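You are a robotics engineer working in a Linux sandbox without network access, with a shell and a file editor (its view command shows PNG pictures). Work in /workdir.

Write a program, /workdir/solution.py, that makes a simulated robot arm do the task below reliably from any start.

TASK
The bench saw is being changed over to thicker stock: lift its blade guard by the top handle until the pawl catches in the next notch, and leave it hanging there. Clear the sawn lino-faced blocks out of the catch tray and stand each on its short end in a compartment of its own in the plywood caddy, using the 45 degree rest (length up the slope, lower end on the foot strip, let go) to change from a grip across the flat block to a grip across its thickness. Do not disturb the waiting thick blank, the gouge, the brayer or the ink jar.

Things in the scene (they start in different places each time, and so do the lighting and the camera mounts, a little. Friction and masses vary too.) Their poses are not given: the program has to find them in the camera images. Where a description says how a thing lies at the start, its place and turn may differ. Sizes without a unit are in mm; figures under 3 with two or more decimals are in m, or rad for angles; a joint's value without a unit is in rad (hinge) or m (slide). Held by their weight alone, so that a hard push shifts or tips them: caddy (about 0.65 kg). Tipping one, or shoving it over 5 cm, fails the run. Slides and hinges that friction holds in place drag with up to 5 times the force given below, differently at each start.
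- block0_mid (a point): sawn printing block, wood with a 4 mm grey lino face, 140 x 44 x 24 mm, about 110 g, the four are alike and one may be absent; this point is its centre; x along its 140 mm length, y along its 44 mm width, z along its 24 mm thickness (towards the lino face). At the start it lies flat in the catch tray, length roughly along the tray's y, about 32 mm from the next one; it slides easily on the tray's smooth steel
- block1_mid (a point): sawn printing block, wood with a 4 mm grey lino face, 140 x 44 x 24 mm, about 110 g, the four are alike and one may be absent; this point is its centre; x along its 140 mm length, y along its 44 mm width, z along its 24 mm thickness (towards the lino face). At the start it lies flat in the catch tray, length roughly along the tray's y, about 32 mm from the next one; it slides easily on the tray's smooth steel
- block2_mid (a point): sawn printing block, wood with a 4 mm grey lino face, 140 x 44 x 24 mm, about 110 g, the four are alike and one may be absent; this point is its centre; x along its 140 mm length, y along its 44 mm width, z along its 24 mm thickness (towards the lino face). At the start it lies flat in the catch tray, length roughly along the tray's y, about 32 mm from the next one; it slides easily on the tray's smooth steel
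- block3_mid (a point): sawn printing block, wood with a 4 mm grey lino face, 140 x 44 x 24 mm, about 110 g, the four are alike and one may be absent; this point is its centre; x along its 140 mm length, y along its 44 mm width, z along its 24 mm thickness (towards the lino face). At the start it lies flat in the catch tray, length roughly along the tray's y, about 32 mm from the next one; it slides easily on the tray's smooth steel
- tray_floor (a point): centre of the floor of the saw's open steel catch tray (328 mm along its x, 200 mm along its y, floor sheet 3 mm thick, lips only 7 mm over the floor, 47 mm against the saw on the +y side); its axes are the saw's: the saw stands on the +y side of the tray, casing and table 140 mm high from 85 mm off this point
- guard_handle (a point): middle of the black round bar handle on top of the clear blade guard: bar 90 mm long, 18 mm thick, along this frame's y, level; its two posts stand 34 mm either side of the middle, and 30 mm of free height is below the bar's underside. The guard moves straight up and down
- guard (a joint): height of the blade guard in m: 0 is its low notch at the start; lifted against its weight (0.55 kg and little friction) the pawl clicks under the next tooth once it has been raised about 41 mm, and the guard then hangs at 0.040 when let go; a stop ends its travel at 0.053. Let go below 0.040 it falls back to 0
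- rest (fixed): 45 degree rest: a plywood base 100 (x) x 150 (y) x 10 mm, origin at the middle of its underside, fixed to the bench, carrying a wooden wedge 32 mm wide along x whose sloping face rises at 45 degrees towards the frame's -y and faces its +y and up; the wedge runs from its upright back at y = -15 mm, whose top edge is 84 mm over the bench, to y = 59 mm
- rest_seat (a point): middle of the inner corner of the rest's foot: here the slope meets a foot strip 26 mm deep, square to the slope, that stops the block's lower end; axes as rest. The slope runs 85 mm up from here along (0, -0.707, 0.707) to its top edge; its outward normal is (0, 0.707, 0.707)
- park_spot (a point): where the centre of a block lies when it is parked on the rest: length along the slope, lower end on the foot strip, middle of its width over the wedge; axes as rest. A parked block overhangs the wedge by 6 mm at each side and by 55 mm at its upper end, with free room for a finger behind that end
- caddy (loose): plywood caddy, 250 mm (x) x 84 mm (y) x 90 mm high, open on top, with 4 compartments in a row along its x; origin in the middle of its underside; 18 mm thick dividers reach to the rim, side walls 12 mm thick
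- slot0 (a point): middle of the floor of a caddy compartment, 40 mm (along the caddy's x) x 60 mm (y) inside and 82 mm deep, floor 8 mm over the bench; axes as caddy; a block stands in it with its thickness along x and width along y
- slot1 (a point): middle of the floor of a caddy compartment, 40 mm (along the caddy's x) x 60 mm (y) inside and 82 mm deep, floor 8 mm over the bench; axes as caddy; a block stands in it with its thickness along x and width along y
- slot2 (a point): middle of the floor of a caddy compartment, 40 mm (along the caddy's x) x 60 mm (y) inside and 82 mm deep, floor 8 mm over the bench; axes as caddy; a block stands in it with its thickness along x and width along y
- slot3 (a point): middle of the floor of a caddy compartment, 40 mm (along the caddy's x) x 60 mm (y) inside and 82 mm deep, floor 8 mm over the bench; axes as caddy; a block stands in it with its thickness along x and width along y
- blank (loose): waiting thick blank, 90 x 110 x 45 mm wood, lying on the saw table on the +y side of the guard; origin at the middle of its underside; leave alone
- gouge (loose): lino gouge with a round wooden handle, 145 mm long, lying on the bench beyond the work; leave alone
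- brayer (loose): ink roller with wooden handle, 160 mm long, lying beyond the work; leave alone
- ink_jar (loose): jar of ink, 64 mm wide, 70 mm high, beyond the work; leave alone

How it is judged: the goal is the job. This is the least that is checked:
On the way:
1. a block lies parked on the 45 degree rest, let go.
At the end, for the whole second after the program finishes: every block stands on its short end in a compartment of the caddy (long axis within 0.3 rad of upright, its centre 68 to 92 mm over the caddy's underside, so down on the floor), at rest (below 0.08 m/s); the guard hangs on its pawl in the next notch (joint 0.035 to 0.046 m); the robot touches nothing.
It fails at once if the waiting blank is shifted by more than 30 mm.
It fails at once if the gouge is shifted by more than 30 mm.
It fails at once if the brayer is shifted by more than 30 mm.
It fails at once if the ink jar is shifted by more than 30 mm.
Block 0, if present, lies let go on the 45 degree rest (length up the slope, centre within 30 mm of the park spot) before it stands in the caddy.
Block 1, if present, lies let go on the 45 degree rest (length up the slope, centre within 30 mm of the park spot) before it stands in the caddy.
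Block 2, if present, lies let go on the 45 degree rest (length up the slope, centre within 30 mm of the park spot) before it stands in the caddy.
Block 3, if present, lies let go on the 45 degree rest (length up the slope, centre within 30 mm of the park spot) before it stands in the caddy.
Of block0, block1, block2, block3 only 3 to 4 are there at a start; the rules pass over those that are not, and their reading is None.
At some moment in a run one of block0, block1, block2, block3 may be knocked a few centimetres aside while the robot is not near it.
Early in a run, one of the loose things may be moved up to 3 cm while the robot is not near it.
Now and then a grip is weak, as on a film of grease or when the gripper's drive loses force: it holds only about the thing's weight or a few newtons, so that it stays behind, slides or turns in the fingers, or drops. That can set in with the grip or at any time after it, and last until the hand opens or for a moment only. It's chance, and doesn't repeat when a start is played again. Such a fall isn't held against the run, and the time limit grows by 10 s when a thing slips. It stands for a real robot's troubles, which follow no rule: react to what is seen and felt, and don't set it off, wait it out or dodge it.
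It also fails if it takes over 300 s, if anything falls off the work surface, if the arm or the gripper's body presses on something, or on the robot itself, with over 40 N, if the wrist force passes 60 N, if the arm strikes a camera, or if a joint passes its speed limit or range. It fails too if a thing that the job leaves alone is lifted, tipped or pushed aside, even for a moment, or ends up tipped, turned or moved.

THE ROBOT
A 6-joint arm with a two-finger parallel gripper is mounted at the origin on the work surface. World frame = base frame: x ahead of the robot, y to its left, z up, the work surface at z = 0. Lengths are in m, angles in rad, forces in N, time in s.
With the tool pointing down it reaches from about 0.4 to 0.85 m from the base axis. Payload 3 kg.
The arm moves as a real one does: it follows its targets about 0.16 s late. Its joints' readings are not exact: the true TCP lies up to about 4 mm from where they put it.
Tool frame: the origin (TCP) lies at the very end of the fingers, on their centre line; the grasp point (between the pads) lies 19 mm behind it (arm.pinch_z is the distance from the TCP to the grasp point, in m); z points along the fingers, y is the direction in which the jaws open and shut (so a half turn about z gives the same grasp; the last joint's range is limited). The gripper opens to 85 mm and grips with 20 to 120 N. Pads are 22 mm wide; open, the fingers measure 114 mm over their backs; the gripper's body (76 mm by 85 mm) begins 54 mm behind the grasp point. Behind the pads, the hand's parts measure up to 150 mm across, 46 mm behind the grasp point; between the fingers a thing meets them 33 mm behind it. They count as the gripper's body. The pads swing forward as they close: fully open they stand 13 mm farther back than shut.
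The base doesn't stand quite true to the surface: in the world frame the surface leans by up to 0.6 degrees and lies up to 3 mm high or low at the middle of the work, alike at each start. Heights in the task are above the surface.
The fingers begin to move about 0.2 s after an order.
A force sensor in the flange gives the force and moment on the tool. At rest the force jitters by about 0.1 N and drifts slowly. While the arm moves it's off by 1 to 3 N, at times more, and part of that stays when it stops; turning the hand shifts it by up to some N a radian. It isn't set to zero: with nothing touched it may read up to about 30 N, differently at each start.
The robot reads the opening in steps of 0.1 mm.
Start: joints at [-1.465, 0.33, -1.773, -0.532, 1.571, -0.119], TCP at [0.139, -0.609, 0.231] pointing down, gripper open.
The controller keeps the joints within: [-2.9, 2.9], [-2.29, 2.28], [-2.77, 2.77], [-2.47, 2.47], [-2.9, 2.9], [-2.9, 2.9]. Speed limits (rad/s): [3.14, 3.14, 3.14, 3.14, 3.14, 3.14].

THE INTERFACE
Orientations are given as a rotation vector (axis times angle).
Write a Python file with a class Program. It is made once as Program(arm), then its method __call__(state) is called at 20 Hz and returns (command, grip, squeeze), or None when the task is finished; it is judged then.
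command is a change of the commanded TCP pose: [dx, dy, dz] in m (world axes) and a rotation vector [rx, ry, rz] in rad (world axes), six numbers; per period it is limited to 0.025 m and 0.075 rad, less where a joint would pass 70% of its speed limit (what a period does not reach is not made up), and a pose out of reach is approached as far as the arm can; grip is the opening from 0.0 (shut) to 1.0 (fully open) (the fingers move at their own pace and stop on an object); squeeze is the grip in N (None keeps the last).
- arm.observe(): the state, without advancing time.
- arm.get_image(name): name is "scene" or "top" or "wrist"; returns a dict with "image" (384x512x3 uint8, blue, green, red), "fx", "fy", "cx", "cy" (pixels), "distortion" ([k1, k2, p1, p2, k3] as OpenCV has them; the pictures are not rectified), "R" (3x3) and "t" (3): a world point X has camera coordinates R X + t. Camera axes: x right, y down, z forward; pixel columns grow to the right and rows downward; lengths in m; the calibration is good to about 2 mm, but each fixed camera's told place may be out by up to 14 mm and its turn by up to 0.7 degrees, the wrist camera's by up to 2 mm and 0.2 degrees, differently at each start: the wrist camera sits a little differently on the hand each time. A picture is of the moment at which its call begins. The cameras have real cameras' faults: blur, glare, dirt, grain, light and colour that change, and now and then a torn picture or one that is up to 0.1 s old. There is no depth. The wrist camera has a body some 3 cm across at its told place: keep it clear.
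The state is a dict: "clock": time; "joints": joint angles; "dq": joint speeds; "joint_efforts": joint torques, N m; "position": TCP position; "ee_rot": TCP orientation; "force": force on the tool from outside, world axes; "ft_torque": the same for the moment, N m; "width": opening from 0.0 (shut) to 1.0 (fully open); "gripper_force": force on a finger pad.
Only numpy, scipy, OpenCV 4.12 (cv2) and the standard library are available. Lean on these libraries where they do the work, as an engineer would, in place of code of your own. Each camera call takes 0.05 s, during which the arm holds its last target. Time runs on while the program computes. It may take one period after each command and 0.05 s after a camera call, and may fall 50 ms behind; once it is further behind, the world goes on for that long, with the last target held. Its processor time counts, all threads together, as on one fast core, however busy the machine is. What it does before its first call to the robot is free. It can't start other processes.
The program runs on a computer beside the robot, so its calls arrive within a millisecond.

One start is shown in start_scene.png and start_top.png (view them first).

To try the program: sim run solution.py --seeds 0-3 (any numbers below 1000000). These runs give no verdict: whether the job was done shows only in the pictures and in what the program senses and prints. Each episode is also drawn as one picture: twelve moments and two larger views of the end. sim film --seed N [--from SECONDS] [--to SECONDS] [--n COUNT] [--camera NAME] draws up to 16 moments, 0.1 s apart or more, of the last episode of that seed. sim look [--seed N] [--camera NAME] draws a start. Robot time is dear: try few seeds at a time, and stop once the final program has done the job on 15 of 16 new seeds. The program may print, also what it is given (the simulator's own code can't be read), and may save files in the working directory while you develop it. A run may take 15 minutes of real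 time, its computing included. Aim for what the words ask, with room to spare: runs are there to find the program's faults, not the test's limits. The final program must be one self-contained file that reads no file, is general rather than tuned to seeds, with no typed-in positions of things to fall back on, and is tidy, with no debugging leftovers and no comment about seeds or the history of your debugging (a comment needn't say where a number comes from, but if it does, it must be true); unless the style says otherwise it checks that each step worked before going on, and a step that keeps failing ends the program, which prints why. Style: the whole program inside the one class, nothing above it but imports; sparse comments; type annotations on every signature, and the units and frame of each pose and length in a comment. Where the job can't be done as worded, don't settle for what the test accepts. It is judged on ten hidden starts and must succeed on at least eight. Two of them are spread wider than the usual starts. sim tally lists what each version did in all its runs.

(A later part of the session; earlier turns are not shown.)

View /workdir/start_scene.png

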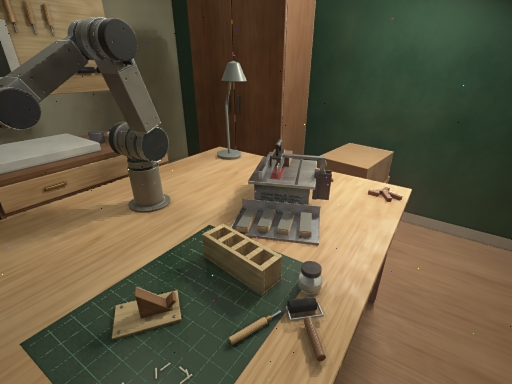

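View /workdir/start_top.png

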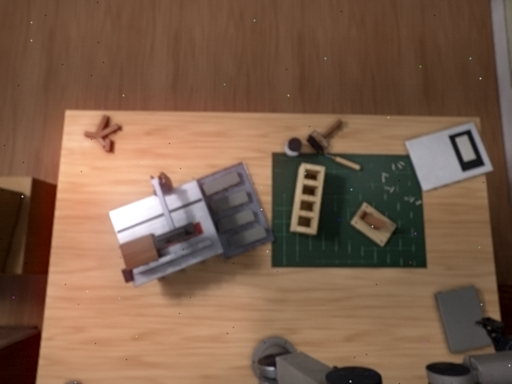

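```bash
cd /workdir && cp solution.py dev/pre_tidy.py && cat > /tmp/p1.py <<'E'
import itertools
from collections.abc import Callable, Generator, Iterable, Sequence
from operator import itemgetter
from typing import Any

import cv2
import numpy as np
from numpy.typing import ArrayLike
from scipy.ndimage import maximum_filter
from scipy.spatial.transform import Rotation


class Program:
    """Raises the saw's guard, then moves each block from the tray over the rest into the caddy.

    Unless a comment says otherwise, lengths are in m, angles in rad and forces in N, and poses
    (4x4) and points are in the world frame. A tool pose is that of the TCP, a block pose that of
    the block's centre. A solid is a box: (pose of its centre, half sizes). The saw frame has the
    tray's axes and lies on the bench under the tray's centre. Things are found by fitting their
    edges to wrist pictures. Each step is a generator that yields one command per period.
    """

    class Setback(Exception):
        """A step did not work and may be tried again."""

    PERIOD = 0.05  # s
    TIME_LIMIT, SLIP_TIME = 297.0, 10.0  # s: for the job, and granted on top for each slip
    # m: shoulder height, upper arm, forearm, wrist link, sideways offset, wrist to TCP
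    LINKS = (0.27552, 0.3619, 0.31484, 0.23202, 0.07419, 0.2269)
    JOINT_RANGE = np.array([2.9, 2.28, 2.77, 2.47, 2.9, 2.9])  # rad
    STROKE = 0.085  # m, jaws fully open
    LIGHT, FIRM = 20.0, 45.0  # N, squeeze while the thing gripped cannot give way, and for carrying
    CREEP = 0.017  # m/s, wherever a contact may come
    HEADROOM = 0.075  # m over the bench, kept free on the way for the things to leave alone
    HALF = np.array([0.070, 0.022, 0.012])  # m, block frame, half sizes
    SLOTS = (-0.087, -0.029, 0.029, 0.087)  # m, caddy frame, x of the compartments
    HANDLE = (-0.028, 0.205, 0.266)  # m, saw frame, guard low
    NOTCH = 0.040  # m, rise of the guard
    WORK = ((0.56, 0.0, 0.0), (0.30, 0.62))  # m, world, centre and half sizes of the area searched
    # BGR to brightness, warmth and green
    MIX = np.array([[1 / 3, 1 / 3, 1 / 3], [-1.5, 0, 1.5], [-1, 2, -1]], np.float32)
    MAT = -0.25  # the cutting mat's warmth less its green is below this
    FAINT, SEEN, SURE = 0.35, 0.42, 0.5  # least edge scores (0 to 1), for the more and the less expected
    # Spreads: expected errors of a start pose in the thing's own frame, m along x, y, z and rad about them
    UPRIGHT = (0.02, 0.02, 0.0003, 0.001, 0.001, 0.2)
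    FREE = (0.02, 0.02, 0.02, 0.2, 0.2, 0.2)
    FIXED = (1e-4,) * 6

    def __init__(self, arm: Any) -> None:
        cv2.setNumThreads(1)
        self.arm = arm
        self.down = self.pose(turn=(np.pi, 0, 0))  # turns a level frame into a tool pointing down
        self.make_block()
        self.make_fixtures()
        self.state: dict = {}
        self.target = np.eye(4)  # m, world, commanded tool pose
        self.opening = self.STROKE  # m, commanded
        self.squeeze = self.LIGHT  # N, commanded
        self.tare = np.zeros(3)  # N, world axes
        self.saw = self.rest = self.caddy = np.eye(4)  # m, world, poses once they are found
        self.eye = np.zeros(3)  # m, tool frame, the wrist camera
        self.eye_error = 0.0  # m along the tool's y, from the camera's told place to its true one
        self.first_views: list[dict] = []
        self.loose: list[np.ndarray] = []  # m, world, poses of the blocks outside the caddy and the hand
        self.stowed: dict[int, np.ndarray] = {}  # m, world, pose of the block in each filled compartment
        self.held: np.ndarray | None = None  # m, tool frame, pose of the held block
        self.held_width = 0.0  # m
        self.missed: list[np.ndarray] = []  # m, world, points where a pick has failed
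        self.clutter: list = []  # m, world, solids round the other things near a stray block
        self.sides = itertools.cycle((1, -1))  # a stray is looked at from the other side the next time
        self.slips = 0
        self.total = 3  # blocks known to be there
        self.steps = self.run()

    def __call__(self, state: dict) -> tuple | None:
        self.state = state
        busy = self.loose or self.held is not None
        if state["clock"] > self.TIME_LIMIT + (self.SLIP_TIME * self.slips if busy else 0):
            self.report("giving up: out of time")
            return None
        return next(self.steps, None)

    # ---------------------------------------------------------------- the job

    def run(self) -> Generator:
        self.target = self.chain(self.state["joints"])[0]
        self.calibrate()
        try:
            yield from self.persist(self.locate, 3)
            yield from self.persist(self.raise_guard, 5)
            yield from self.persist(self.view_caddy, 3)
            yield from self.clear_tray()
            self.report(f"done: guard raised, {len(self.stowed)} blocks in the caddy")
        except self.Setback as why:
            self.report(f"giving up: {why}")
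        yield from self.pause(4)

    def report(self, text: str) -> None:
        print(f"{self.state['clock']:6.1f} s  {text}")

    def persist(self, step: Callable[[], Generator], tries: int) -> Generator:
        for _ in range(tries):
            try:
                return (yield from step())
            except self.Setback as why:
                self.report(str(why))
                yield from self.withdraw()
        raise self.Setback(f"{step.__name__} failed {tries} times")

    def locate(self) -> Generator:
        views = yield from self.survey()
        self.saw = self.find(self.saw_model, views, *self.WORK, np.arange(0, 2 * np.pi, 0.05))
        self.rest = self.find(self.rest_model, views, *self.WORK, np.arange(0, 2 * np.pi, 0.07))
        self.caddy = self.find(self.caddy_model, views, *self.WORK, np.arange(-np.pi / 2, np.pi / 2, 0.05))
        self.first_views = views

    def raise_guard(self) -> Generator:
        low = self.saw @ self.pose(self.HANDLE)
        # m, handle frame: the two tool poses that grip the bar
        grips = [self.pose((0, 0, -0.023), (0, 0, a)) @ self.down for a in (-np.pi / 2, np.pi / 2)]
        grip = next((g for g in grips if self.solve(low @ g) is not None), grips[0])
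        hover = self.lifted(low @ grip, 0.102)
        handle, raised = self.see_guard((yield from self.look(hover, 0.055)))
        if raised:
            return
        yield from self.descend(handle @ grip, [(0.04, 0.12), (0, 0.05)], "the guard's handle")
        top = (yield from self.catch_handle()) + self.NOTCH + 0.005  # m, world, height of the TCP
        yield from self.hoist(top - 0.013, 0.05)
        yield from self.hoist(top, 0.02)
        yield from self.pause(6)
        yield from self.hoist(top, -0.02)
        yield from self.release(0.055)
        yield from self.slide(hover, 0.15, 15)
        if not self.see_guard((yield from self.look(hover, 0.055)))[1]:
            raise self.Setback("the guard did not stay up")
        self.report("guard hangs in the next notch")

    def catch_handle(self) -> Generator:
        """Grips the handle and returns the TCP's height (m, world) at that moment.

        The jaws shut while the hand rises, or they would wedge the guard against its lower stop.
        """
        yield from self.release(0.03)
        yield from self.pause(6)
        for _ in range(14):
            self.opening = max(self.opening - 0.003, 0)
            yield from self.tick(self.lifted(self.target, 0.002))
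            if self.state["gripper_force"] > 2 and self.width() > 0.012:
                self.opening = 0.0
                return self.state["position"][2]
        raise self.Setback("the jaws did not meet the guard's handle")

    def clear_tray(self) -> Generator:
        setbacks, trouble = 0, None
        while True:
            try:
                yield from self.take_stock(trouble)
                if not self.loose:
                    return
                block = yield from self.choose_block()
                if not self.is_parked(block):
                    yield from self.pick(block, self.parkings())
                    block = yield from self.park()
                yield from self.stow(block)
                setbacks, trouble = 0, None
            except self.Setback as why:
                self.report(str(why))
                yield from self.recover()
                setbacks, trouble = setbacks + 1, self.state["position"]
                if setbacks >= 6:
                    raise self.Setback(f"{setbacks} setbacks in a row, the last being: {why}") from why

    def take_stock(self, trouble: np.ndarray | None) -> Generator:
        """Accounts for every block; `trouble` (m, world) is where the last try went wrong, if it did."""
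        at_rest, at_caddy = (trouble is not None and np.linalg.norm(trouble[:2] - thing[:2, 3]) < 0.25
                             for thing in (self.rest, self.caddy))
        if at_rest:
            yield from self.check_rest()
        if any(map(self.is_parked, self.loose)):
            return
        yield from self.check_tray()
        if not self.loose or at_caddy and self.missing():
            yield from self.check_caddy()
        if self.missing() and (trouble is not None or not self.loose):
            yield from self.find_stray()
            if self.missing() and not self.loose:
                raise self.Setback("a block is missing and cannot be found")

    def missing(self) -> bool:
        return len(self.loose) + len(self.stowed) < self.total

    def choose_block(self) -> Generator:
        """Pose (m, world) of the block to move next: strays first, then the easiest in the tray."""
        for _ in range(4):
            costs = []
            for block in self.loose:
                if self.is_parked(block):
                    return block
                if plan := self.plan_grasp(block, self.parkings()):
                    way = np.linalg.norm(block[:3, 3] - self.rest[:3, 3])
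                    costs.append((plan[0] + 0.5 * way + 3 * self.in_tray(block) + 2 * self.misses(block), block))
            if costs:
                return min(costs, key=itemgetter(0))[1]
            yield from self.make_room()
        raise self.Setback("no block has room for the fingers")

    def choose_slot(self, block: np.ndarray) -> int:
        """The free compartment that is least in the way of a hand that grips the parked `block` (m, world)."""
        free = [i for i in (3, 2, 1, 0) if i not in self.stowed]
        if not free:
            raise self.Setback("no compartment is free")
        hand = block[:3, 3] + np.outer((0.1, 0.15, 0.2), (self.rest @ self.seat)[:3, 0])
        gaps = [self.distance(hand, self.bodies(self.standings(i)[:1])).min() for i in free]
        return free[np.argmax(np.minimum(gaps, 0.11))]

    def pick(self, block: np.ndarray, spots: list, by_end: bool = False) -> Generator:
        """Grips `block` so that it can be put at one of the poses `spots` (m, world), and lifts it clear."""
        back = 0.062 if by_end else 0.09  # m from the grasp along the tool's z
        for looks in range(3):
            plan = self.plan_grasp(block, spots, by_end)
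            if not plan:
                raise self.Setback("the block has no room for the fingers")
            _, tool, opening, size, depth = plan
            hover = tool @ self.pose((0, 0, -back))
            turn, shift = self.difference(hover, self.target)
            if looks and np.linalg.norm(turn) < 0.12 and np.linalg.norm(shift) < 0.025:
                break
            block = self.see_block(block, (yield from self.look(hover, opening)))
            if by_end and not self.is_parked(block):
                raise self.Setback("the block does not lie parked on the rest")
        if by_end:  # rather lift the block off the wedge than press it on
            tool = self.pose(0.002 * (self.rest @ self.seat)[:3, 2]) @ tool
        yield from self.travel(tool @ self.pose((0, 0, -depth - 0.007)), 0.2)
        self.opening = opening
        try:
            yield from self.descend(tool, [(0, 0.04 if by_end else self.CREEP)], "the block")
            self.forget(block)
            yield from self.clamp(size)
        except self.Setback:
            self.missed.append(block[:3, 3])
            raise
        yield from self.lift(block)

    def lift(self, block: np.ndarray) -> Generator:
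        """Lifts the block just gripped at the pose `block` (m, world) clear of what is round it."""
        grip = self.target
        self.held, self.held_width = np.linalg.inv(self.tool()) @ block, self.width()
        self.held[1, 3] = 0  # the jaws centre it
        rise = max(0.05, self.HEADROOM + 0.02 - self.bottom(block))
        ways = [self.lifted(grip @ self.pose((x, 0, 0)), rise) for x in (0, 0.02, -0.02, 0.04, -0.04)]
        rooms = [self.room(way, self.held_width, self.obstacles(), self.held) for way in ways]
        yield from self.slide(self.lifted(grip, 0.016), 0.06, 45)
        self.squeeze = self.FIRM
        yield from self.pause(3)
        if self.state["gripper_force"] < self.LIGHT / 2:
            self.held, self.squeeze, self.slips = None, self.LIGHT, self.slips + 1
            self.loose.append(block)
            yield from self.slide(self.lifted(grip, 0.003), self.CREEP)
            raise self.Setback("the grip is too weak to carry the block")
        if not (yield from self.slide(ways[np.argmax(np.minimum(rooms, 0.022))], 0.12, 25)):
            raise self.Setback("the block is caught on something")

    def park(self) -> Generator:
        """Lays the held block on the rest and returns its pose (m, world) there."""
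        hover = self.lifted(self.plan_place(self.held, self.parkings())[1], 0.07)
        self.see_held([(yield from self.look(hover))])
        _, tool, spot = self.plan_place(self.held, self.parkings())
        tool = self.pose(0.003 * (self.rest @ self.seat)[:3, 0]) @ tool  # meet the slope before the foot strip
        yield from self.travel(self.lifted(tool, 0.06), 0.2)
        yield from self.descend(tool, [(0.022, 0.08), (0.012, self.CREEP)], "the rest")
        gap = yield from self.touch_down(tool)
        yield from self.release(self.held_width + 0.026)
        self.loose.append(spot)
        yield from self.slide(self.target @ self.pose((0, 0, -0.06)), 0.18, 15)
        self.report(f"block let go on the rest, {1000 * gap:+.1f} mm from the expected height")
        return spot

    def stow(self, block: np.ndarray) -> Generator:
        """Takes the block parked at the pose `block` (m, world) by its end and stands it in the caddy."""
        slot = self.choose_slot(block)
        yield from self.pick(block, self.standings(slot), by_end=True)
        for _ in range(3):
            gap = yield from self.insert(slot)
            if gap < 0.025:
                break
            self.report(f"the block was stopped {1000 * gap:.0f} mm short in compartment {slot}")
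            yield from self.slide(self.lifted(self.target, 0.115 - gap), 0.07, 12)
        else:
            raise self.Setback("the block does not go into its compartment")
        yield from self.release(self.held_width + 0.015)
        yield from self.settle()
        yield from self.slide(self.lifted(self.target, 0.085), 0.1, 10)
        yield from self.settle()
        self.see_slot([self.snap()], slot, expected=True)
        if slot not in self.stowed:
            raise self.Setback("the block is not seen standing in its compartment")
        self.report(f"block stands in compartment {slot}, let go {1000 * gap:+.1f} mm from the expected height")

    def insert(self, slot: int) -> Generator:
        """Lowers the held block into a compartment until it meets something; returns the way (m) left."""
        rise = 0.107  # m: brings the block's lower end 25 mm over the rim
        above, views = self.lifted(self.plan_place(self.held, self.standings(slot))[1], rise), []
        for aside in (0.11, 0.075):  # m: two backgrounds, so that their edges are not taken for the block's
            views.append((yield from self.look(self.pose((*-aside * above[:2, 0], 0)) @ above)))
        self.see_held(views)
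        self.see_caddy(views)
        tool = self.plan_place(self.held, self.standings(slot))[1]
        yield from self.descend(tool, [(rise, 0.11)], "the caddy")
        for height, speed in ((0.094, 0.06), (0.074, self.CREEP), (0.04, 0.06), (0.006, self.CREEP)):  # m, m/s
            if not (yield from self.slide(self.lifted(tool, height), speed)):
                return self.state["position"][2] - tool[2, 3]
        return (yield from self.touch_down(tool))

    def make_room(self) -> Generator:
        """Shifts one of the hemmed-in blocks to where the fingers fit round it."""
        options = [option for block in self.loose for option in self.plan_shifts(block)]
        if not options:
            self.loose, self.clutter = [], []  # to be looked at afresh
            raise self.Setback("no block has room for the fingers, and none can be shifted")
        _, block, tool, shift = max(options, key=itemgetter(0))
        self.report(f"shifting a hemmed-in block by {1000 * np.linalg.norm(shift):.0f} mm")
        if self.in_tray(block):
            yield from self.drag(tool, np.linalg.norm(shift))
            yield from self.check_tray()
        else:
            moved = yield from self.push(tool, shift)
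            self.forget(block)
            yield from self.inspect(self.pose(moved) @ block)

    def drag(self, tool: np.ndarray, length: float) -> Generator:
        """Slides a block by `length` m: one fingertip presses on its top at `tool` (m, world) as the jaws open."""
        start = 0.026  # m: from this opening on, the fingertips draw back as they open
        self.opening, self.squeeze = start, self.LIGHT
        yield from self.travel(self.lifted(tool, 0.07))
        yield from self.descend(tool, [(0.012, 0.1)], "the block")
        yield from self.settle()
        for _ in range(220):
            press = self.state["force"][2] - self.tare[2]
            self.opening += 0.001 * (press > 1.5)
            if self.opening > start + 2 * length + 0.002 or press > 30 or self.target[2, 3] < tool[2, 3] - 0.016:
                break
            yield from self.tick(self.lifted(self.target, -0.00025 * (press < 5)))
        yield from self.slide(self.lifted(self.target, 0.1), 0.12, np.inf)

    def push(self, tool: np.ndarray, shift: np.ndarray) -> Generator:
        """Pushes a block by `shift` with the shut fingers, from `tool` on; returns the way made (all m, world)."""
        self.opening = 0.0
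        yield from self.travel(self.lifted(tool, 0.1))
        yield from self.descend(tool, [(0.045, 0.1), (0, self.CREEP)], "the side of the block")
        yield from self.settle()
        yield from self.slide(self.pose(shift * (1 + 0.014 / np.linalg.norm(shift))) @ tool, 0.035, 5.5)
        moved = self.target[:3, 3] - tool[:3, 3]
        yield from self.slide(self.lifted(self.target, 0.1), 0.1, 15)
        return moved

    def recover(self) -> Generator:
        """Empties the hand, onto the rest if a block is still in it."""
        if self.held is not None:
            try:
                yield from self.slide(self.lifted(self.target, 0.05), 0.08, 30)
                yield from self.park()
            except self.Setback as why:
                self.report(str(why))
        yield from self.withdraw()

    def withdraw(self) -> Generator:
        """Lets go of what is held, as low down as it will go, and backs away."""
        held, self.held = self.held, None
        yield from self.settle()
        if held is not None:
            yield from self.slide(self.lifted(self.target, -self.bottom(self.target @ held) - 0.005), self.CREEP)
        yield from self.release(max(self.opening, min(self.width() + 0.012, self.STROKE)))
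        yield from self.settle()
        yield from self.slide(self.target @ self.pose((0, 0, -0.045)), 0.08, 15)
        rise = self.HEADROOM + 0.04 - self.target[2, 3]
        yield from self.slide(self.lifted(self.target, max(rise, 0.01)), 0.1, 15)

    # ---------------------------------------------------------------- looking for things

    def calibrate(self) -> None:
        """Finds the wrist camera's sideways mounting error from its picture of the open fingers."""
        view, tool = self.snap(), self.tool()
        view["free"][:] = 1
        self.eye = self.apply(np.linalg.inv(tool), view["eye"])
        seen, score = self.fit(self.fingers, tool, [view], (0.002, 0.003, 0.002, 1e-5, 1e-5, 1e-5), 5)
        if score > self.SEEN:
            self.eye_error = np.clip((np.linalg.inv(seen) @ tool)[1, 3], -0.003, 0.003)

    def survey(self) -> Generator:
        """Views of the whole work area."""
        views, bearings = [], (-0.65, -0.2, 0.22, 0.62)  # rad about the base
        for bearing in bearings[::-1 if self.target[1, 3] > 0 else 1]:
            tcp = (0.54 * np.cos(bearing), 0.54 * np.sin(bearing), 0.37)  # m, world
            views.append((yield from self.look(self.pose(tcp, (0, 0, bearing)) @ self.down)))
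        return views

    def look(self, tool: np.ndarray, opening: float = STROKE) -> Generator:
        """A view from the pose `tool` (m, world), the jaws `opening` m apart if they are empty."""
        if self.held is None:
            self.opening = opening
        yield from self.travel(tool)
        yield from self.settle()
        return self.snap()

    def look_from(self, frame: np.ndarray, eye: ArrayLike, yaws: Sequence[float], tilt: float = 0.0) -> Generator:
        """A view down from `eye` (m, in `frame`), the hand at the first yaw that is free, leaning back by `tilt`."""
        for rise, yaw in itertools.product((0, 0.05, 0.1, 0.15), yaws):
            camera = self.pose(self.apply(frame, eye) + (0, 0, rise), (0, 0, self.yaw(frame) + yaw))
            tool = camera @ self.pose(turn=(0, tilt, 0)) @ self.down @ self.pose(-self.eye)
            if self.room(tool, self.STROKE, self.obstacles()) > 0.018:
                return (yield from self.look(tool))
        raise self.Setback("there is no place to look from")

    def find(self, model: dict, views: list, centre: ArrayLike, half: ArrayLike, yaws: np.ndarray,
             others: Sequence = ()) -> np.ndarray:
        """Pose of a thing standing on the bench within `half` (x and y) of `centre`; all in m, world."""
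        shapes = [(model["outline"], self.pose(turn=(0, 0, yaw))) for yaw in yaws]
        starts = self.search(shapes, views, centre, half, 0.004, 40)
        starts = [s for s in starts if self.likeness(model, s, views, others) > 0.5][:6]
        if not starts:
            raise self.Setback(f"the {model['name']} is not seen")
        fits = [self.fit(model, s, views, self.UPRIGHT, 5, others) for s in starts]
        pose = fits[np.argmax([score + 0.4 * self.likeness(model, p, views, others) for p, score in fits])][0]
        starts = [pose @ self.pose((x, 0, 0), (0, 0, yaw)) for x in (0, -0.004, 0.004) for yaw in (0, -0.025, 0.025)]
        pose, score = self.best_fit(model, starts, views, self.UPRIGHT, 5, others)
        if score < self.FAINT:
            raise self.Setback(f"the {model['name']} is not seen (score {score:.2f})")
        return pose

    def see_guard(self, view: dict) -> tuple[np.ndarray, bool]:
        """Pose (m, world) of the handle, and whether it hangs in the upper notch."""
        starts = [self.lifted(self.saw @ self.pose(self.HANDLE), z) for z in (0, self.NOTCH)]
        handle, score = self.best_fit(self.guard_model, starts, [view], (0.01, 0.01, 0.001, 0.002, 0.002, 0.01), 9)
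        if score < self.FAINT:
            raise self.Setback(f"the guard is not seen (score {score:.2f})")
        return handle, handle[2, 3] > starts[0][2, 3] + self.NOTCH / 2

    def check_tray(self) -> Generator:
        views = []
        # m, saw frame, and rad: from the front, where the blocks show their wooden ends
        for eye, tilt in (((-0.08, -0.13, 0.32), 0.2), ((0.08, -0.21, 0.28), 0.5)):
            views.append((yield from self.look_from(self.saw, eye, (-np.pi / 2,), tilt)))
        blocks, doubtful = self.see_tray(views)
        strays = [b for b in self.loose if not self.in_tray(b) and not self.overlaps(b, self.bodies(blocks))]
        self.loose = blocks + strays
        self.total = min(4, max(self.total, len(blocks) - doubtful + len(self.stowed)))

    def see_tray(self, views: list) -> tuple[list, int]:
        """Poses (m, world) of the blocks in the tray, and how many of them are doubtful."""
        local, starts = [self.reframed(view, self.saw) for view in views], []
        for shapes in self.tray_shapes:
            found = [self.saw @ s for s in self.search(shapes, local, (0, 0, 0), (0.15, 0.09), 0.002, 150)]
            starts += [s for s in found if self.in_tray(s)][:16]
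        fits = [self.fit(self.block, s, views, self.resting(s), 4) for s in starts]
        blocks, doubtful = [], 0
        for block, score in sorted(fits, key=itemgetter(1), reverse=True):
            if score < self.SEEN or self.overlaps(block, self.bodies(blocks), 0.022):
                continue
            # Gaps and shadows have edges too, so a block in an odd pose must show both good edges and wood.
            along, flat = abs(block[:3, 0] @ self.saw[:3, 1]) > 0.85, abs(block[2, 2]) > 0.9
            wooden = self.woodiness(block, views, (0,) if along else (0, 1, 2)) > 0.2
            if sum((along and flat, score > self.SURE, wooden)) >= 2:
                blocks.append(block)
                doubtful += score < self.SURE
        return blocks, doubtful

    def check_rest(self) -> Generator:
        views = []
        for eye in ((-0.05, -0.03, 0.36), (0.07, -0.03, 0.36)):  # m, rest frame
            views.append((yield from self.look_from(self.rest, eye, (0, np.pi / 2))))
        shifts = (0, -0.008, 0.008)  # m, block frame
        starts = [spot @ self.pose((0, y, z)) for spot in self.parkings()[:2] for y in shifts for z in shifts]
        block, score = self.best_fit(self.block, starts, views, (0.005, 0.01, 0.01, 0.03, 0.05, 0.1), 6,
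                                     self.placed(self.rest_model, self.rest))
        self.loose = [b for b in self.loose if not self.is_parked(b)]
        if score > self.SURE - 0.03 and self.is_parked(block):
            self.loose.append(block)

    def view_caddy(self) -> Generator:
        """Finds the caddy from above and returns the views."""
        views = []
        for eye in ((0.04, -0.09, 0.38), (-0.04, -0.05, 0.38)):  # m, caddy frame
            views.append((yield from self.look_from(self.caddy, eye, (-np.pi / 2, np.pi / 2))))
        self.see_caddy(views, 0.04 if self.stowed else 0.1)
        return views

    def check_caddy(self) -> Generator:
        views = yield from self.view_caddy()
        for slot in range(4):
            self.see_slot(views, slot, expected=slot in self.stowed)

    def see_caddy(self, views: list, within: float = 0.04) -> None:
        """Finds the caddy again, `within` m of where it was."""
        others = self.bodies(self.stowed.values())
        if self.held is not None:
            others += self.bodies(view["tool"] @ self.held for view in views)
        old, yaws = self.caddy, self.yaw(self.caddy) + np.arange(-0.3, 0.31, 0.04)
        self.caddy = self.find(self.caddy_model, views, old[:3, 3], (within, within), yaws, others)
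        self.stowed = {i: self.caddy @ np.linalg.inv(old) @ b for i, b in self.stowed.items()}

    def see_slot(self, views: list, slot: int, expected: bool) -> None:
        """Notes whether a block stands in the compartment."""
        self.stowed.pop(slot, None)
        others = self.placed(self.caddy_model, self.caddy) + self.bodies(self.stowed.values())
        shifts = (0, -0.009, 0.009)  # m, block frame
        starts = [self.standings(slot)[0] @ self.pose((0, y, z)) for y in shifts for z in shifts]
        block, score = self.best_fit(self.block, starts, views, (0.002, 0.005, 0.005, 0.1, 0.06, 0.06), 5, others)
        if 2 * score - self.rim_through(block, views) > (0.48 if expected else 0.62):
            self.stowed[slot] = block

    def see_block(self, block: np.ndarray, view: dict) -> np.ndarray:
        """The pose (m, world) of the loose `block`, measured again from close by."""
        self.forget(block)
        others = (self.bodies(self.loose) + self.placed(self.rest_model, self.rest)
                  + self.placed(self.caddy_model, self.caddy))
        if self.is_parked(block):
            spread, shifts = (0.004, 0.01, 0.007, 0.02, 0.04, 0.1), (0, -0.007, 0.007, -0.013, 0.013)  # m, block frame
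            starts = [block @ self.pose((0, y, z), (0, 0, yaw))
                      for y in shifts for z in shifts[:3] for yaw in (0, -0.07, 0.07)]
        else:
            ray = (view["eye"] - block[:3, 3]) / (view["eye"] - block[:3, 3])[2]
            spread, rises = self.resting(block), (0,) if self.in_tray(block) else (0, -0.004, 0.004, -0.008)  # m, world
            starts = [self.pose(rise * ray) @ block @ self.pose((x, 0, 0))
                      for rise in rises for x in (0, -0.007, 0.007)]
        seen, score = self.best_fit(self.block, starts, [view], spread, 6, others)
        if score < self.FAINT:
            raise self.Setback(f"the block is not where it was (score {score:.2f})")
        self.loose.append(self.lifted(seen, max(-0.001 - self.bottom(seen), 0)))
        return self.loose[-1]

    def see_held(self, views: list) -> None:
        """Measures how the block has slid or turned between the pads. Poses here are in m, tool frame."""
        views = [self.reframed(view, view["tool"]) for view in views]
        for view in views:
            view["free"] = cv2.rectangle(view["free"].copy(), (225, 3), (345, 300), 1, -1)  # between the fingers
        if abs(self.held[2, 0]) > 0.7:  # held by its end
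            slides, turns = [(0, 0, z) for z in (0, 0.009, 0.018)], (0.05, 0.1, 0.16, 0.24, 0.34, 0.45, 0.6)
        else:
            slides, turns = [(0.005 * i, 0, 0.003) for i in range(-9, 7)], (0.17, 0.37, 0.6)
        if abs(self.held[1, 1]) > 0.7:  # held across its width
            spread = (0.006, 0.002, 0.004, 0.003, 0.04, 0.003)
        else:
            spread = (0.004, 0.004, 0.002, 0.003, 0.003, 0.03)
        pads, fits = self.pose((0, 0, -0.012)), []
        for slide, turn in itertools.product(slides, (0, *turns, *np.negative(turns))):
            start = pads @ self.pose(turn=(0, turn, 0)) @ np.linalg.inv(pads) @ self.pose(slide) @ self.held
            block, score = self.fit(self.block, start, views, spread, 8)
            fits.append((score - min(0.25 * abs(turn), 0.05) - min(2 * np.linalg.norm(slide), 0.03), block))
        score, block = max(fits, key=itemgetter(0))
        if score > self.FAINT:
            self.held = block

    def find_stray(self) -> Generator:
        """Looks for a block that has come to lie where the first survey showed none."""
        views = yield from self.survey()
        starts = [s for shapes, count in ((self.fallen, 40), (self.on_end, 20))
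                  for s in self.search(shapes, views, *self.WORK, 0.004, count, self.first_views)]
        known, fresh = self.obstacles(), []
        for start in starts:
            if np.hypot(*start[:2, 3]) < 0.82:
                block, score = self.fit(self.block, start, views, self.FREE, 4, known)
                if not self.overlaps(block, known):
                    before = self.fit(self.block, block, self.first_views, self.FIXED, 2, known)[1]
                    fresh.append((score - 0.5 * before, block))
        for _, block in sorted(fresh, key=itemgetter(0), reverse=True)[:2]:
            if (yield from self.inspect(block)):
                return

    def inspect(self, guess: np.ndarray) -> Generator:
        """Looks for a block near the pose `guess` (m, world) from close by; True if there is one."""
        frame = self.pose((*guess[:2, 3], 0), (0, 0, np.arctan2(guess[1, 3], guess[0, 3])))
        views, known, side = [], self.obstacles(), next(self.sides)
        for eye in ((0.09, -0.08 * side, 0.38), (-0.01, 0.05 * side, 0.38)):  # m, in `frame`
            views.append((yield from self.look_from(frame, eye, (0,))))
        starts = [guess @ self.pose((x, 0, 0), (roll, 0, 0))
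                  for x in (0, -0.012, 0.012) for roll in np.arange(0, np.pi, np.pi / 8)]
        starts += self.search(self.fallen, views, frame[:3, 3], (0.05, 0.05), 0.004, 8)
        fits = [self.fit(self.block, s, views, self.FREE, 6, known) for s in starts]
        fits = [(block, score) for block, score in fits
                if not self.overlaps(block, known) and self.likeness(self.block, block, views, known) > 0.85]
        block, score = max(fits, key=itemgetter(1), default=(guess, 0))
        if score < self.SURE:
            return False
        # Tilt and height are seen poorly, so a pose square on the bench is preferred if it fits about as well.
        axis = np.argmax(np.abs(block[2, :3]))
        square = self.pose(turn=np.cross(block[:3, axis] * np.sign(block[2, axis]), (0, 0, 1))) @ block
        square[:3, 3] = (*block[:2, 3], self.HALF[axis] + 0.003 * self.in_tray(block))
        square, square_score = self.fit(self.block, square, views, self.resting(square), 5, known)
        if square_score > score - 0.06:
            block = square
        elif self.bottom(block) < 0.007:
            block = self.lifted(block, -self.bottom(block))
        self.loose.append(block)
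        self.clutter = self.see_clutter(views, block[:3, 3])
        self.report(f"found a stray block at {block[:3, 3].round(3)}")
        return True

    def see_clutter(self, views: list, centre: np.ndarray) -> list:
        """Solids round the unknown things that lie on the green mat near `centre`; all in m, world."""
        cell, n, level = 0.002, 161, 0.008  # m, cells along a side, m over the bench
        corner = self.pose((*centre[:2] - cell * (n // 2), level))
        points = self.apply(corner, cell * np.mgrid[:1, :n, :n].reshape(3, -1).T[:, ::-1])
        known, colour, tint = self.obstacles(), np.zeros((n, n, 3)), np.full((n, n), np.inf)
        for view in views:  # each cell takes the greenest colour that a view shows there
            pixels = self.project(view, points.reshape(n, n, 3))[0]
            shown = (self.sample(view["free"], pixels) > 0) & ~self.hidden(view["eye"], points, known).reshape(n, n)
            here = self.sample(view["colour"], pixels)
            greener = shown & (here @ (0, 1, -1) < tint)
            colour[greener], tint[greener] = here[greener], here[greener] @ (0, 1, -1)
        mat = cv2.morphologyEx((tint < self.MAT).astype(np.uint8), cv2.MORPH_OPEN, np.ones((3, 3)))
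        if not mat.any():
            return []
        other = cv2.fillConvexPoly(np.zeros_like(mat), cv2.convexHull(cv2.findNonZero(mat)), 1) & ~mat
        other &= np.isfinite(tint) & (self.distance(points, known).reshape(n, n) > 0.005)
        count, labels = cv2.connectedComponents(cv2.morphologyEx(other, cv2.MORPH_OPEN, np.ones((5, 5))))
        solids = []
        for label in range(1, count):
            blob = (labels == label).astype(np.uint8)
            around = cv2.dilate(blob, np.ones((7, 7))) & mat
            if not around.any():
                continue
            inside = cv2.dilate(around, np.ones((9, 9))) & blob
            # Haze and shadow fade into the mat; things stand out from it.
            if np.linalg.norm(np.median(colour[inside > 0], 0) - np.median(colour[around > 0], 0)) > 0.2:
                (x, y), size, angle = cv2.minAreaRect(cv2.findNonZero(blob))
                half = cell * (np.array([*size, min(*size, 35)]) / 2 + 1)  # taken to be as high as it is wide
                box = self.pose((cell * x, cell * y, half[2] - level), (0, 0, np.radians(angle)))
                solids.append((corner @ box, half))
        return solids

    # ---------------------------------------------------------------- blocks (poses in m, world)

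    def forget(self, block: np.ndarray) -> None:
        self.loose = [b for b in self.loose if b is not block]

    def is_parked(self, block: np.ndarray) -> bool:
        spot = self.parkings()[0]
        return np.linalg.norm(block[:3, 3] - spot[:3, 3]) < 0.022 and abs(block[:3, 0] @ spot[:3, 0]) > 0.97

    def in_tray(self, block: np.ndarray) -> bool:
        corners = self.apply(np.linalg.inv(self.saw) @ block, self.corners)  # m, saw frame
        inside, level = (np.abs(corners) < (0.169, 0.106, 0.055)).all(), np.abs(block[2, :3]).max() > 0.993
        return bool(inside and level and corners[:, 2].min() < 0.012)

    def overlaps(self, block: np.ndarray, solids: list, width: float = 0.0) -> bool:
        """Whether a solid comes within 4 mm of a strip `width` m wide along the block's middle."""
        strip = [(x, y, 0) for x in np.linspace(-0.06, 0.06, 7) for y in (-width / 2, 0, width / 2)]
        return bool(solids) and self.distance(self.apply(block, strip), solids).min() < 0.004

    def bottom(self, block: np.ndarray) -> float:
        """Height (m, world) of the block's lowest corner."""
        return self.apply(block, self.corners)[:, 2].min()

    def misses(self, block: np.ndarray) -> int:
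        return sum(np.linalg.norm(block[:3, 3] - point) < 0.015 for point in self.missed)

    def bodies(self, blocks: Iterable) -> list:
        return [(block, self.HALF) for block in blocks]

    @staticmethod
    def resting(block: np.ndarray) -> np.ndarray:
        """Spread (m, rad; block frame) of a block that can slide and turn on a level surface."""
        up = np.arange(3) == np.argmax(np.abs(block[2, :3]))
        return np.r_[np.where(up, 0.0012, 0.01), np.where(up, 0.1, 0.005)]

    def parkings(self) -> list:
        """Poses of a block on the rest, the first on its face and the second on its side."""
        slope = self.rest @ self.seat
        return [slope @ self.pose((0.07, 0, 0.022 if quarter % 2 else 0.012), (0, 0, end))
                @ self.pose(turn=(quarter * np.pi / 2, 0, 0)) for end in (0, np.pi) for quarter in range(4)]

    def standings(self, slot: int) -> list:
        """Poses of a block standing in a compartment."""
        middle = self.caddy @ self.pose((self.SLOTS[slot], 0, 0.078))
        return [middle @ self.pose(turn=(0, 0, a)) @ self.pose(turn=(0, b, 0))
                for a in (0, np.pi) for b in (-np.pi / 2, np.pi / 2)]

    # ---------------------------------------------------------------- planning (poses in m, world)

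    def plan_place(self, held: np.ndarray, spots: list, without: np.ndarray | None = None) -> tuple:
        """(cost, tool pose, block pose) of the best way to put down a block at `held` (m, tool frame)."""
        size = 2 * np.abs(held[1, :3]) @ self.HALF
        solids, options = self.obstacles(without), []
        for spot in spots:
            tool = spot @ np.linalg.inv(held)
            if tool[2, 2] < -0.35 and self.solve(self.lifted(tool, 0.11)) is not None:
                room = self.room(tool, size + 0.01, solids)
                if room > -0.012:
                    options.append((0.1 * self.swing(tool) + tool[2, 2] + 60 * max(0.002 - room, 0), tool, spot))
        if not options:
            raise self.Setback("the block cannot be put down the way it is held")
        return min(options, key=itemgetter(0))

    def plan_grasp(self, block: np.ndarray, spots: list, by_end: bool = False) -> tuple | None:
        """(cost, tool pose, opening, size gripped, depth), lengths in m, of the best grasp, or None."""
        solids, best = self.obstacles(block) + ([] if by_end else self.clutter), None
        for effort, grip, size, depth, end in self.grips:
            tool = block @ grip
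            if best and effort - 2 > best[0]:
                break
            if tool[2, 2] > -0.55 or by_end and not end:
                continue
            if self.room(tool @ self.pose((0, 0, -0.09)), size + 0.018, solids) < 0.008:
                continue
            path = (tool, tool @ self.pose((0, 0, -0.04)))
            room, opening = max((min(play, *(self.room(t, size + 2 * play, solids) for t in path)), size + 2 * play)
                                for play in ((0.013,) if end else (0.009, 0.0055)))
            if room < (0.005 if self.misses(block) > 1 else 0.003):
                continue
            try:
                cost = self.plan_place(np.linalg.inv(grip), spots, block)[0]
            except self.Setback:
                continue
            cost += effort + 150 * max(0.0055 - room, 0) + tool[2, 2] + 0.1 * self.swing(tool)
            if not best or cost < best[0]:
                best = (cost, tool, opening, size, depth)
        return best

    def plan_shifts(self, block: np.ndarray) -> Generator:
        """(merit, block, tool pose, shift) of each way to drag the block in the tray or push it on the bench."""
        others, in_tray = self.obstacles(block) + self.clutter, self.in_tray(block)
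        top = self.apply(block, self.corners)[:, 2].max()
        quarters, leans, lengths = (((0, 2), (0,), (0.01, 0.016, 0.022)) if in_tray
                                    else (range(4), (0, -0.35, 0.35), (0.03, 0.06, 0.09, 0.12, 0.16)))
        for quarter, flip, lean in itertools.product(quarters, (0, np.pi), leans):
            # Frame on the bench under the block, with y the way it is to go; `tip` is in this frame.
            way = self.pose((*block[:2, 3], 0), (0, 0, self.yaw(block) + quarter * np.pi / 2))
            if in_tray:
                tip = self.pose((0, -0.016, top), (-0.1, 0, 0))
            else:
                tip = self.pose((0, -0.028 - self.HALF[1 - quarter % 2], 0.012), (0, lean, 0))
            tool = way @ tip @ self.down @ self.pose(turn=(0, 0, flip))
            for length in (0, *lengths):
                shift = self.pose(length * way[:3, 1])
                moved = shift @ block
                if (self.room(self.lifted(shift @ tool, 0.003), 0.03 * in_tray, others) < 0.002
                        or length and self.distance(self.apply(moved, self.corners * (1, 0.8, 0.2)), others).min() < 0
                        or np.hypot(*moved[:2, 3]) > max(np.hypot(*block[:2, 3]) + 0.025, 0.6)):
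                    break
                if length:
                    grips = [self.pose((*moved[:2, 3], top - 0.013), (0, 0, self.yaw(block) + a)) @ self.down
                             for a in (0, np.pi)]
                    room = max(self.room(grip, 0.062, others) for grip in grips)
                    yield min(room, 0.01) - 0.01 * length - 1e-4 * self.swing(tool), block, tool, shift[:3, 3]

    def swing(self, tool: np.ndarray) -> float:
        """Sum of the joints' turns (rad) from here to the pose `tool`."""
        return np.abs(self.solve(tool, 0) - self.state["joints"]).sum()

    def obstacles(self, without: np.ndarray | None = None) -> list:
        """Solids of all that has been found, but for the block `without`."""
        if not self.first_views:
            return []
        blocks = self.bodies(b for b in [*self.loose, *self.stowed.values()] if b is not without)
        return (blocks + self.placed(self.rest_model, self.rest) + self.placed(self.caddy_model, self.caddy)
                + [(self.saw @ box, half) for box, half in self.saw_solids])

    def room(self, tool: np.ndarray, opening: float, solids: list, held: np.ndarray | None = None,
             floor: float = 0.0) -> float:
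        """Least gap (m) from arm, hand and a block at `held` (m, tool frame) to `solids` and the height `floor`."""
        joints = self.solve(tool)
        if joints is None:
            return -1.0
        gap, tip = opening / 2, -0.013 * (opening / self.STROKE) ** 3
        # Spheres (x, y, z, radius) in m, tool frame
        side = [(x, gap + y, tip - z, 0.004)
                for x in (-0.007, 0.007) for y in (0.004, 0.0105) for z in (0.004, 0.02, 0.034)]
        side += [(0, 0.026 + 0.78 * gap, -0.06, 0.017), (0, 0.048, -0.09, 0.022)]
        hand = np.r_[side, np.array(side) * (1, -1, 1, 1),
                     [(0, 0, -0.115, 0.048), (0, 0, -0.17, 0.05), (*self.eye, 0.027)]]
        if held is not None:
            hand = np.r_[hand, np.pad(self.apply(held, self.block["points"][:, 3]), ((0, 0), (0, 1)))]
        arm = self.chain(joints)[1]
        centres, radii = np.r_[self.apply(tool, hand[:, :3]), arm], np.r_[hand[:, 3], np.full(len(arm), 0.062)]
        gaps = centres[:, 2] - floor
        if solids:
            gaps = np.minimum(gaps, self.distance(centres, solids))
        return float((gaps - radii).min())

E
python3 - <<'E'
s=open('/workdir/dev/pre_tidy.py').read()
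r=s[s.index("    # ---------------------------------------------------------------- moving"):]
def rep(a,b):
    global r
    assert r.count(a)==1,(a,r.count(a)); r=r.replace(a,b)
rep("------- moving\n","------- moving (poses in m, world)\n")
rep('''    def width(self) -> float:
''','''    def width(self) -> float:
        """Opening of the jaws in m."""
''')
rep('''"""Moves the tool to `goal` on the lowest joint-space arch that clears everything."""''','''"""Moves the tool to `goal`, at up to `speed` m/s, on the lowest joint-space arch that clears everything."""''')
rep('''        ends = [(t[:3, 3], self.room(t, opening, solids, self.held, self.HEADROOM) - 0.003) for t in (self.target, goal)]
''','''        ends = [(t[:3, 3], self.room(t, opening, solids, self.held, self.HEADROOM) - 0.003)
                for t in (self.target, goal)]
''')
rep('''            spare = min(self.room(t, opening, solids, self.held, self.HEADROOM)
                        - min(0.022, *(room + 0.4 * max(np.linalg.norm(t[:3, 3] - p) - 0.05, 0) for p, room in ends))
                        for t in tools[2:-2])
''','''            spare = min(self.room(t, opening, solids, self.held, self.HEADROOM)
                        - min(0.022, *(room + 0.4 * max(np.linalg.norm(t[:3, 3] - p) - 0.05, 0) for p, room in ends))
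                        for t in tools[2:-2])
''')
rep('''        spare, path, tools = max(arches, key=itemgetter(0))
''','''        spare, path, tools = max(arches, key=itemgetter(0), default=(-np.inf, None, None))
''')
rep("False if a force over `limit` stops it.","False if a force over `limit` N stops it.")
rep('''            if (height - self.state["position"][2]) * speed <= 0 or push[2] * np.sign(speed) < -22 or np.linalg.norm(push) > 54:
''','''            blocked = push[2] * np.sign(speed) < -22 or np.linalg.norm(push) > 54
            if blocked or (height - self.state["position"][2]) * speed <= 0:
''')
rep('''    def release(self, opening: float) -> Generator:
''','''    def release(self, opening: float) -> Generator:
        """Opens the jaws to `opening` m."""
''')
rep('''        tool[:3] = np.array([np.cos(q[5]) * u + np.sin(q[5]) * v, np.cos(q[5]) * v - np.sin(q[5]) * u, z, wrist + hand * z]).T
''','''        x, y = np.cos(q[5]) * u + np.sin(q[5]) * v, np.cos(q[5]) * v - np.sin(q[5]) * u
        tool[:3] = np.array([x, y, z, wrist + hand * z]).T
''')
rep("------- pictures\n","------- pictures (points in m, frame of the view)\n")
rep('''"""A view: a wrist picture with its camera and the pixels that the hand leaves free."""''','''"""A view, in the world frame: a wrist picture with its camera and the pixels that the hand leaves free."""''')
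rep('''"""The same view for points given in `frame`."""''','''"""The same view for points given in `frame` (m, world)."""''')
rep('''        shown = (self.sample(view["free"], pixels).min(1) > 0) & (np.linalg.norm(pixels[:, -1] - pixels[:, 0], axis=1) > 1.5)
        return model["points"][shown & ~self.hidden(view["eye"], points[:, 3], [*self.placed(model, pose), *others])]
''','''        free = self.sample(view["free"], pixels).min(1) > 0
        long = np.linalg.norm(pixels[:, -1] - pixels[:, 0], axis=1) > 1.5
        hidden = self.hidden(view["eye"], points[:, 3], [*self.placed(model, pose), *others])
        return model["points"][free & long & ~hidden]
''')
rep("that edge's worth, and pixels per m (world).","that edge's worth, and pixels per m.")
rep('''        return offset[best], worth[best], (normal @ lens[:2] - (normal * pixels[:, 3]).sum(1)[:, None] * lens[2]) / depth[:, 3]
''','''        slope = (normal @ lens[:2] - (normal * pixels[:, 3]).sum(1)[:, None] * lens[2]) / depth[:, 3]
        return offset[best], worth[best], slope
''')
rep('''            flat, free = (cv2.warpPerspective(view[key], view["P"] @ plane, size, flags=cv2.INTER_LINEAR | cv2.WARP_INVERSE_MAP)
                          for key in ("colour", "free"))
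''','''            flat, free = (cv2.warpPerspective(view[key], view["P"] @ plane, size,
                                              flags=cv2.INTER_LINEAR | cv2.WARP_INVERSE_MAP)
                          for key in ("colour", "free"))
''')
rep('''            agree = np.maximum(np.cos(angles)[:, None, None] * (c / power) + np.sin(angles)[:, None, None] * (s / power), 0)
''','''            agree = np.maximum(np.cos(angles) * (c / power) + np.sin(angles) * (s / power), 0)
''')
rep("angles, ones = np.arange(12, dtype=np.float32) * np.pi / 6, np.ones((1, 3), np.float32)","angles, ones = np.arange(12, dtype=np.float32)[:, None, None] * np.pi / 6, np.ones((1, 3), np.float32)")
rep('''                        plane = np.array([[cell, 0, x0 - pad * cell], [0, cell, y0 - pad * cell], [0, 0, centre[2] + 2 * k * cell], [0, 0, 1]])
''','''                        plane = np.array([[cell, 0, x0 - pad * cell], [0, cell, y0 - pad * cell],
                                          [0, 0, centre[2] + 2 * k * cell], [0, 0, 1]])
''')
rep('''        floor = self.apply(self.saw, self.patch(-155, 155, -90, 70, 3))''','''        floor = self.apply(self.saw, self.patch(-155, 155, -90, 70, 3) / 1000)''')
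rep('''    def edge_maps(''','''    def rim_through(self, block: np.ndarray, views: list) -> float:
        """Edge score of the parts of the caddy's rim that the block would hide."""
        worth = [0.5]
        for view in views:
            rim = self.apply(self.caddy, self.visible(view, self.caddy_model, self.caddy, ()))
            rim = rim[(rim[:, 3, 2] > 0.05) & self.hidden(view["eye"], rim[:, 3], [(block, self.HALF - 0.002)])]
            if len(rim):
                worth.extend(self.match(view, rim, 2)[1])
        return float(np.mean(worth))

    def edge_maps(''')
a=r.index("    def make_models("); b=r.index("    @staticmethod\n    def ring(")
r=r[:a]+'''    def make_block(self) -> None:
        """The block's model, its grips, and the shapes by which it is searched for."""
        self.corners = np.array(list(itertools.product(*zip(-self.HALF, self.HALF))))  # m, block frame
        self.edges = self.corners[[(i, i | bit) for i in range(8) for bit in (1, 2, 4) if not i & bit]]
        ends = self.edges[self.edges[:, 0, 0] == self.edges[:, 1, 0]]  # these short edges count double
        self.block = self.model("block", 1000 * np.r_[self.edges, ends], 15, [(np.eye(4), self.HALF)])
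        self.block.update(top=0.8 * self.block["points"][:, 3], holes=np.zeros(len(self.block["points"]), bool))
        self.grips = sorted(self.make_grips(), key=itemgetter(0))
        yaws = np.arange(0, 2 * np.pi, np.pi / 40)
        floors = (0, 0.01, 0.027, 0.09)  # m, world: the bench, a base or lip, another block, the caddy
        self.fallen = [s for floor in floors for s in self.lying(yaws[:40], 0, floor)]
        self.fallen += [s for pitch in (0.17, 0.35, 0.55, 0.78) for s in self.lying(yaws, pitch, 0.003)]
        self.on_end = self.lying(yaws[:20:2], np.pi / 2, 0.002)
        along = self.lying(np.pi / 2 + np.arange(-0.48, 0.5, 0.04), 0, 0.003)  # saw frame
        across = self.lying(np.arange(-1.04, 1.06, 0.08), 0, 0.003)
        self.tray_shapes = [along[:len(along) // 2], along[len(along) // 2:], across]

    def lying(self, yaws: np.ndarray, pitch: float, floor: float) -> list:
        """Search shapes of a block on its face, then on its side, one end raised by `pitch`, `floor` m high."""
        shapes = []
        for roll in (0, np.pi / 2):
            tilt = self.pose(turn=(0, -pitch, 0)) @ self.pose(turn=(roll, 0, 0))
            tilt[2, 3] = floor - self.bottom(tilt)
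            up = np.argmax(tilt[2, :3] * (0.7, 1, 1))
            outline = self.edges[(self.edges[:, :, up] > 0).all(1)]
            shapes += [(outline, self.pose(turn=(0, 0, yaw)) @ tilt) for yaw in yaws]
        return shapes

    def make_grips(self) -> Generator:
        """(effort, tool pose, size gripped, depth, whether by an end), in m and the block frame."""
        alongs, leans = (0, -0.015, 0.015, -0.032, 0.032, -0.05, 0.05), (0, -0.25, 0.25, -0.55, 0.55)
        for quarter, flip in itertools.product(range(4), (0, np.pi)):
            roll, spin = self.pose(turn=(quarter * np.pi / 2, 0, 0)), self.down @ self.pose(turn=(0, 0, flip))
            size, top, depths = (0.024, 0.022, (0.03, 0.02)) if quarter % 2 else (0.044, 0.012, (0.0195, 0.0145, 0.011))
            for along, lean, depth in itertools.product(alongs, leans, depths):
                grip = roll @ self.pose((along, 0, top), (0, lean, 0)) @ spin @ self.pose((0, 0, depth))
                effort = 30 * abs(along) + 2 * abs(lean) + 100 * max(0.019 - depth, 0) + 0.3 * (depth < 1.3 * top)
                yield effort, grip, size, depth + 0.012 * abs(lean), False
            if quarter == 1:
                for end, lean in itertools.product((-np.pi / 2, np.pi / 2), (0, -0.3, 0.3)):
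                    pads = roll @ self.pose(turn=(0, end, 0)) @ spin @ self.pose((0, 0, -0.052), (0, lean, 0))
                    yield 0.5 + 3 * abs(lean), pads @ self.pose((0, 0, 0.015)), size, 0.033 + 0.02 * abs(lean), True

    def make_fixtures(self) -> None:
        """Models of the other things. Lengths here are in mm, each thing in its own frame."""
        ring, solid = self.ring, self.solid
        rim = ring(-125, 125, -42, 42, 90)
        for x in self.SLOTS:
            rim += ring(1000 * x - 20, 1000 * x + 20, -30, 30, 90)
        self.caddy_model = self.model("caddy", rim + ring(-125, 125, -42, 42, 0), 16,
                                      [solid(-125, 125, -42, 42, 0, 90)], rim, self.patch(-116, 116, -20, 20, 90))
        self.caddy_model["holes"].reshape(9, -1)[1::2] = True

        # The seat frame (m, rest frame) has its origin in the inner corner, x up the slope and z out of it.
        self.seat = self.pose((0, 0.0451, 0.0239), (0, 0, -np.pi / 2)) @ self.pose(turn=(0, -np.pi / 4, 0))
        wedge = np.array(ring(0, 85, -16, 16, 0) + ring(-8, 0, -16, 16, 26))  # seat frame
        wedge, base = list(self.apply(self.seat, wedge / 1000) * 1000), ring(-50, 50, -75, 75, 10)
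        solids = [solid(-50, 50, -75, 75, 0, 10), solid(-16, 16, -15, 22, 10, 47), solid(-16, 16, -15, -2, 10, 71)]
        solids += [(self.seat @ p, h) for p, h in (solid(0, 75, -16, 16, -10, 0), solid(-8, 0, -16, 16, 0, 26))]
        self.rest_model = self.model("rest", base + wedge + ring(-50, 50, -75, 75, 0), 22, solids,
                                     base + wedge[:4], self.patch(-42, 42, -67, 67, 10))

        lips = [ring(-164, 164, -102, 102, 10)[i] for i in (0, 1, 3)]
        table, groove = ring(-134, 132, 85, 400, 140), ring(53, 64, 90, 397, 140)
        steel = np.r_[self.patch(-150, 150, -80, 20, 3), self.patch(20, 125, 95, 300, 140)]
        self.saw_model = self.model("saw", lips + table + groove, 30, [solid(-134, 132, 85, 400, 130, 140)],
                                    lips + table[:2] + table[3:], steel, wooden=False)
        self.saw_solids = [
            solid(-134, 132, 85, 420, 115, 140), solid(-134, 132, 103, 420, 0, 140),  # table, casing
            solid(-110, 17, 105, 420, 140, 186), solid(-8, 197, 170, 240, 140, 275),  # fence and blank, guard's arm
            solid(-48, -8, 138, 270, 140, 268), solid(-37, -19, 159, 249, 140, 315),  # raised guard, handle
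            solid(-165, 165, -102, 102, -10, 3), solid(-165, 165, 99, 103, 0, 50),  # tray's floor, back, lips
            solid(-165, -161, -102, 102, 0, 10), solid(161, 165, -102, 102, 0, 10), solid(-165, 165, -103, -99, 0, 10)]

        guard = ring(-19, 19, -66, 66, -41) + ring(-9, 9, -45, 45, 0)[1::2] + ring(25, 135, -9, 9, -46)[::2]
        self.guard_model = self.model("guard", guard, 15, [solid(-8, 8, -45, 45, -4, 0)])  # handle frame
        pads = [((-11, y, -14), end) for y in (-42.5, 42.5) for end in ((9, y, -14), (-11, y, -42))]  # tool frame
        self.fingers = self.model("fingers", pads, 5, [])

    @staticmethod
    def model(name: str, edges: ArrayLike, piece: float, solids: list, outline: ArrayLike = (), top: ArrayLike = (),
              wooden: bool = True) -> dict:
        """A model (m, own frame) from `edges`, cut into pieces about `piece` long, `outline` and `top` (all mm).

        The outline's edges serve the search, and the top's points the test of colour.
        """
        points = []
        for a, b in np.array(edges, float):
            n = max(1, round(np.linalg.norm(b - a) / piece))
            points.append(a + ((np.arange(n)[:, None] + np.linspace(0.15, 0.85, 7)) / n)[..., None] * (b - a))
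        return {"name": name, "points": np.concatenate(points) / 1000, "solids": solids, "wooden": wooden,
                "outline": np.array(outline) / 1000, "top": np.array(top) / 1000, "holes": np.zeros(len(top), bool)}

'''+r[b:]
rep('''    def ring(x0: float, x1: float, y0: float, y1: float, z: float) -> list:
''','''    def ring(x0: float, x1: float, y0: float, y1: float, z: float) -> list:
        """The edges of a level rectangle, in mm."""
''')
rep('''        """Points (in m) spread over a level rectangle given in mm."""
        return np.mgrid[x0:x1:9j, y0:y1:5j, z:z:1j].reshape(3, -1).T / 1000''','''        """9 x 5 points spread over a level rectangle, in mm."""
        return np.mgrid[x0:x1:9j, y0:y1:5j, z:z:1j].reshape(3, -1).T''')
a=r.index("    @staticmethod\n    def box_edges"); b=r.index("    @staticmethod\n    def placed")
r=r[:a]+"    # ---------------------------------------------------------------- geometry (m, rad; any one frame)\n\n"+r[b:]
open('/workdir/solution.py','w').write(open('/tmp/p1.py').read()+r)
E
awk 'length>120{print FILENAME":"FNR": "length}' solution.py; wc -l solution.py
cat > dev/cmp.py <<'E'
from lib import *
import pre_tidy, ast
A=pre_tidy.Program(None); B=Program(None)
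for n in ('block','caddy_model','rest_model','saw_model','guard_model','fingers'):
    a,b=getattr(A,n),getattr(B,n)
    print(n,[(k,np.shape(a[k])==np.shape(b[k]) and np.allclose(a[k],b[k])) for k in ('points','outline','top','holes','wooden') if k in a], all(np.allclose(x[0],y[0]) and np.allclose(x[1],y[1]) for x,y in zip(a['solids'],b['solids'])))
print(all(np.allclose(x[1],y[1]) and x[0]==y[0] and x[2:]==y[2:] for x,y in zip(A.grips,B.grips)),[all(np.allclose(x[0],y[0]) and np.allclose(x[1],y[1]) for x,y in zip(a,b)) and len(a)==len(b) for a,b in zip([A.fallen,A.on_end,*A.tray_shapes],[B.fallen,B.on_end,*B.tray_shapes])])
print(B.caddy_model['holes'].astype(int))
T=ast.parse(open('/workdir/solution.py').read())
for x in ast.walk(T):
    if isinstance(x,ast.Lambda): print('lambda',x.lineno)
    if isinstance(x,ast.FunctionDef) and (x.returns is None or any(a.annotation is None for a in x.args.args if a.arg!='self')): print('unannotated',x.name)
import re; s=open('/workdir/solution.py').read()
print([n for n in re.findall(r'def (\w+)',s) if len(re.findall(r'\b'+n+r'\b',s))<2], {n for n in re.findall(r'self\.(\w+)',s) if not hasattr(B,n)})
E
cd dev && python3 cmp.py
```

```text
1284 solution.py
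block [('points', True), ('outline', False), ('top', True), ('holes', True), ('wooden', True)] True
caddy_model [('points', True), ('outline', True), ('top', False), ('holes', False), ('wooden', True)] True
rest_model [('points', True), ('outline', True), ('top', True), ('holes', True), ('wooden', True)] True
saw_model [('points', True), ('outline', True), ('top', True), ('holes', True), ('wooden', True)] True
guard_model [('points', True), ('outline', False)] True
fingers [('points', True), ('outline', False)] True
True [True, True, True, True, True]
[0 0 0 0 0 1 1 1 1 1 0 0 0 0 0 1 1 1 1 1 0 0 0 0 0 1 1 1 1 1 0 0 0 0 0 1 1 1 1 1 0 0 0 0 0]
['__init__', '__call__'] set()
```

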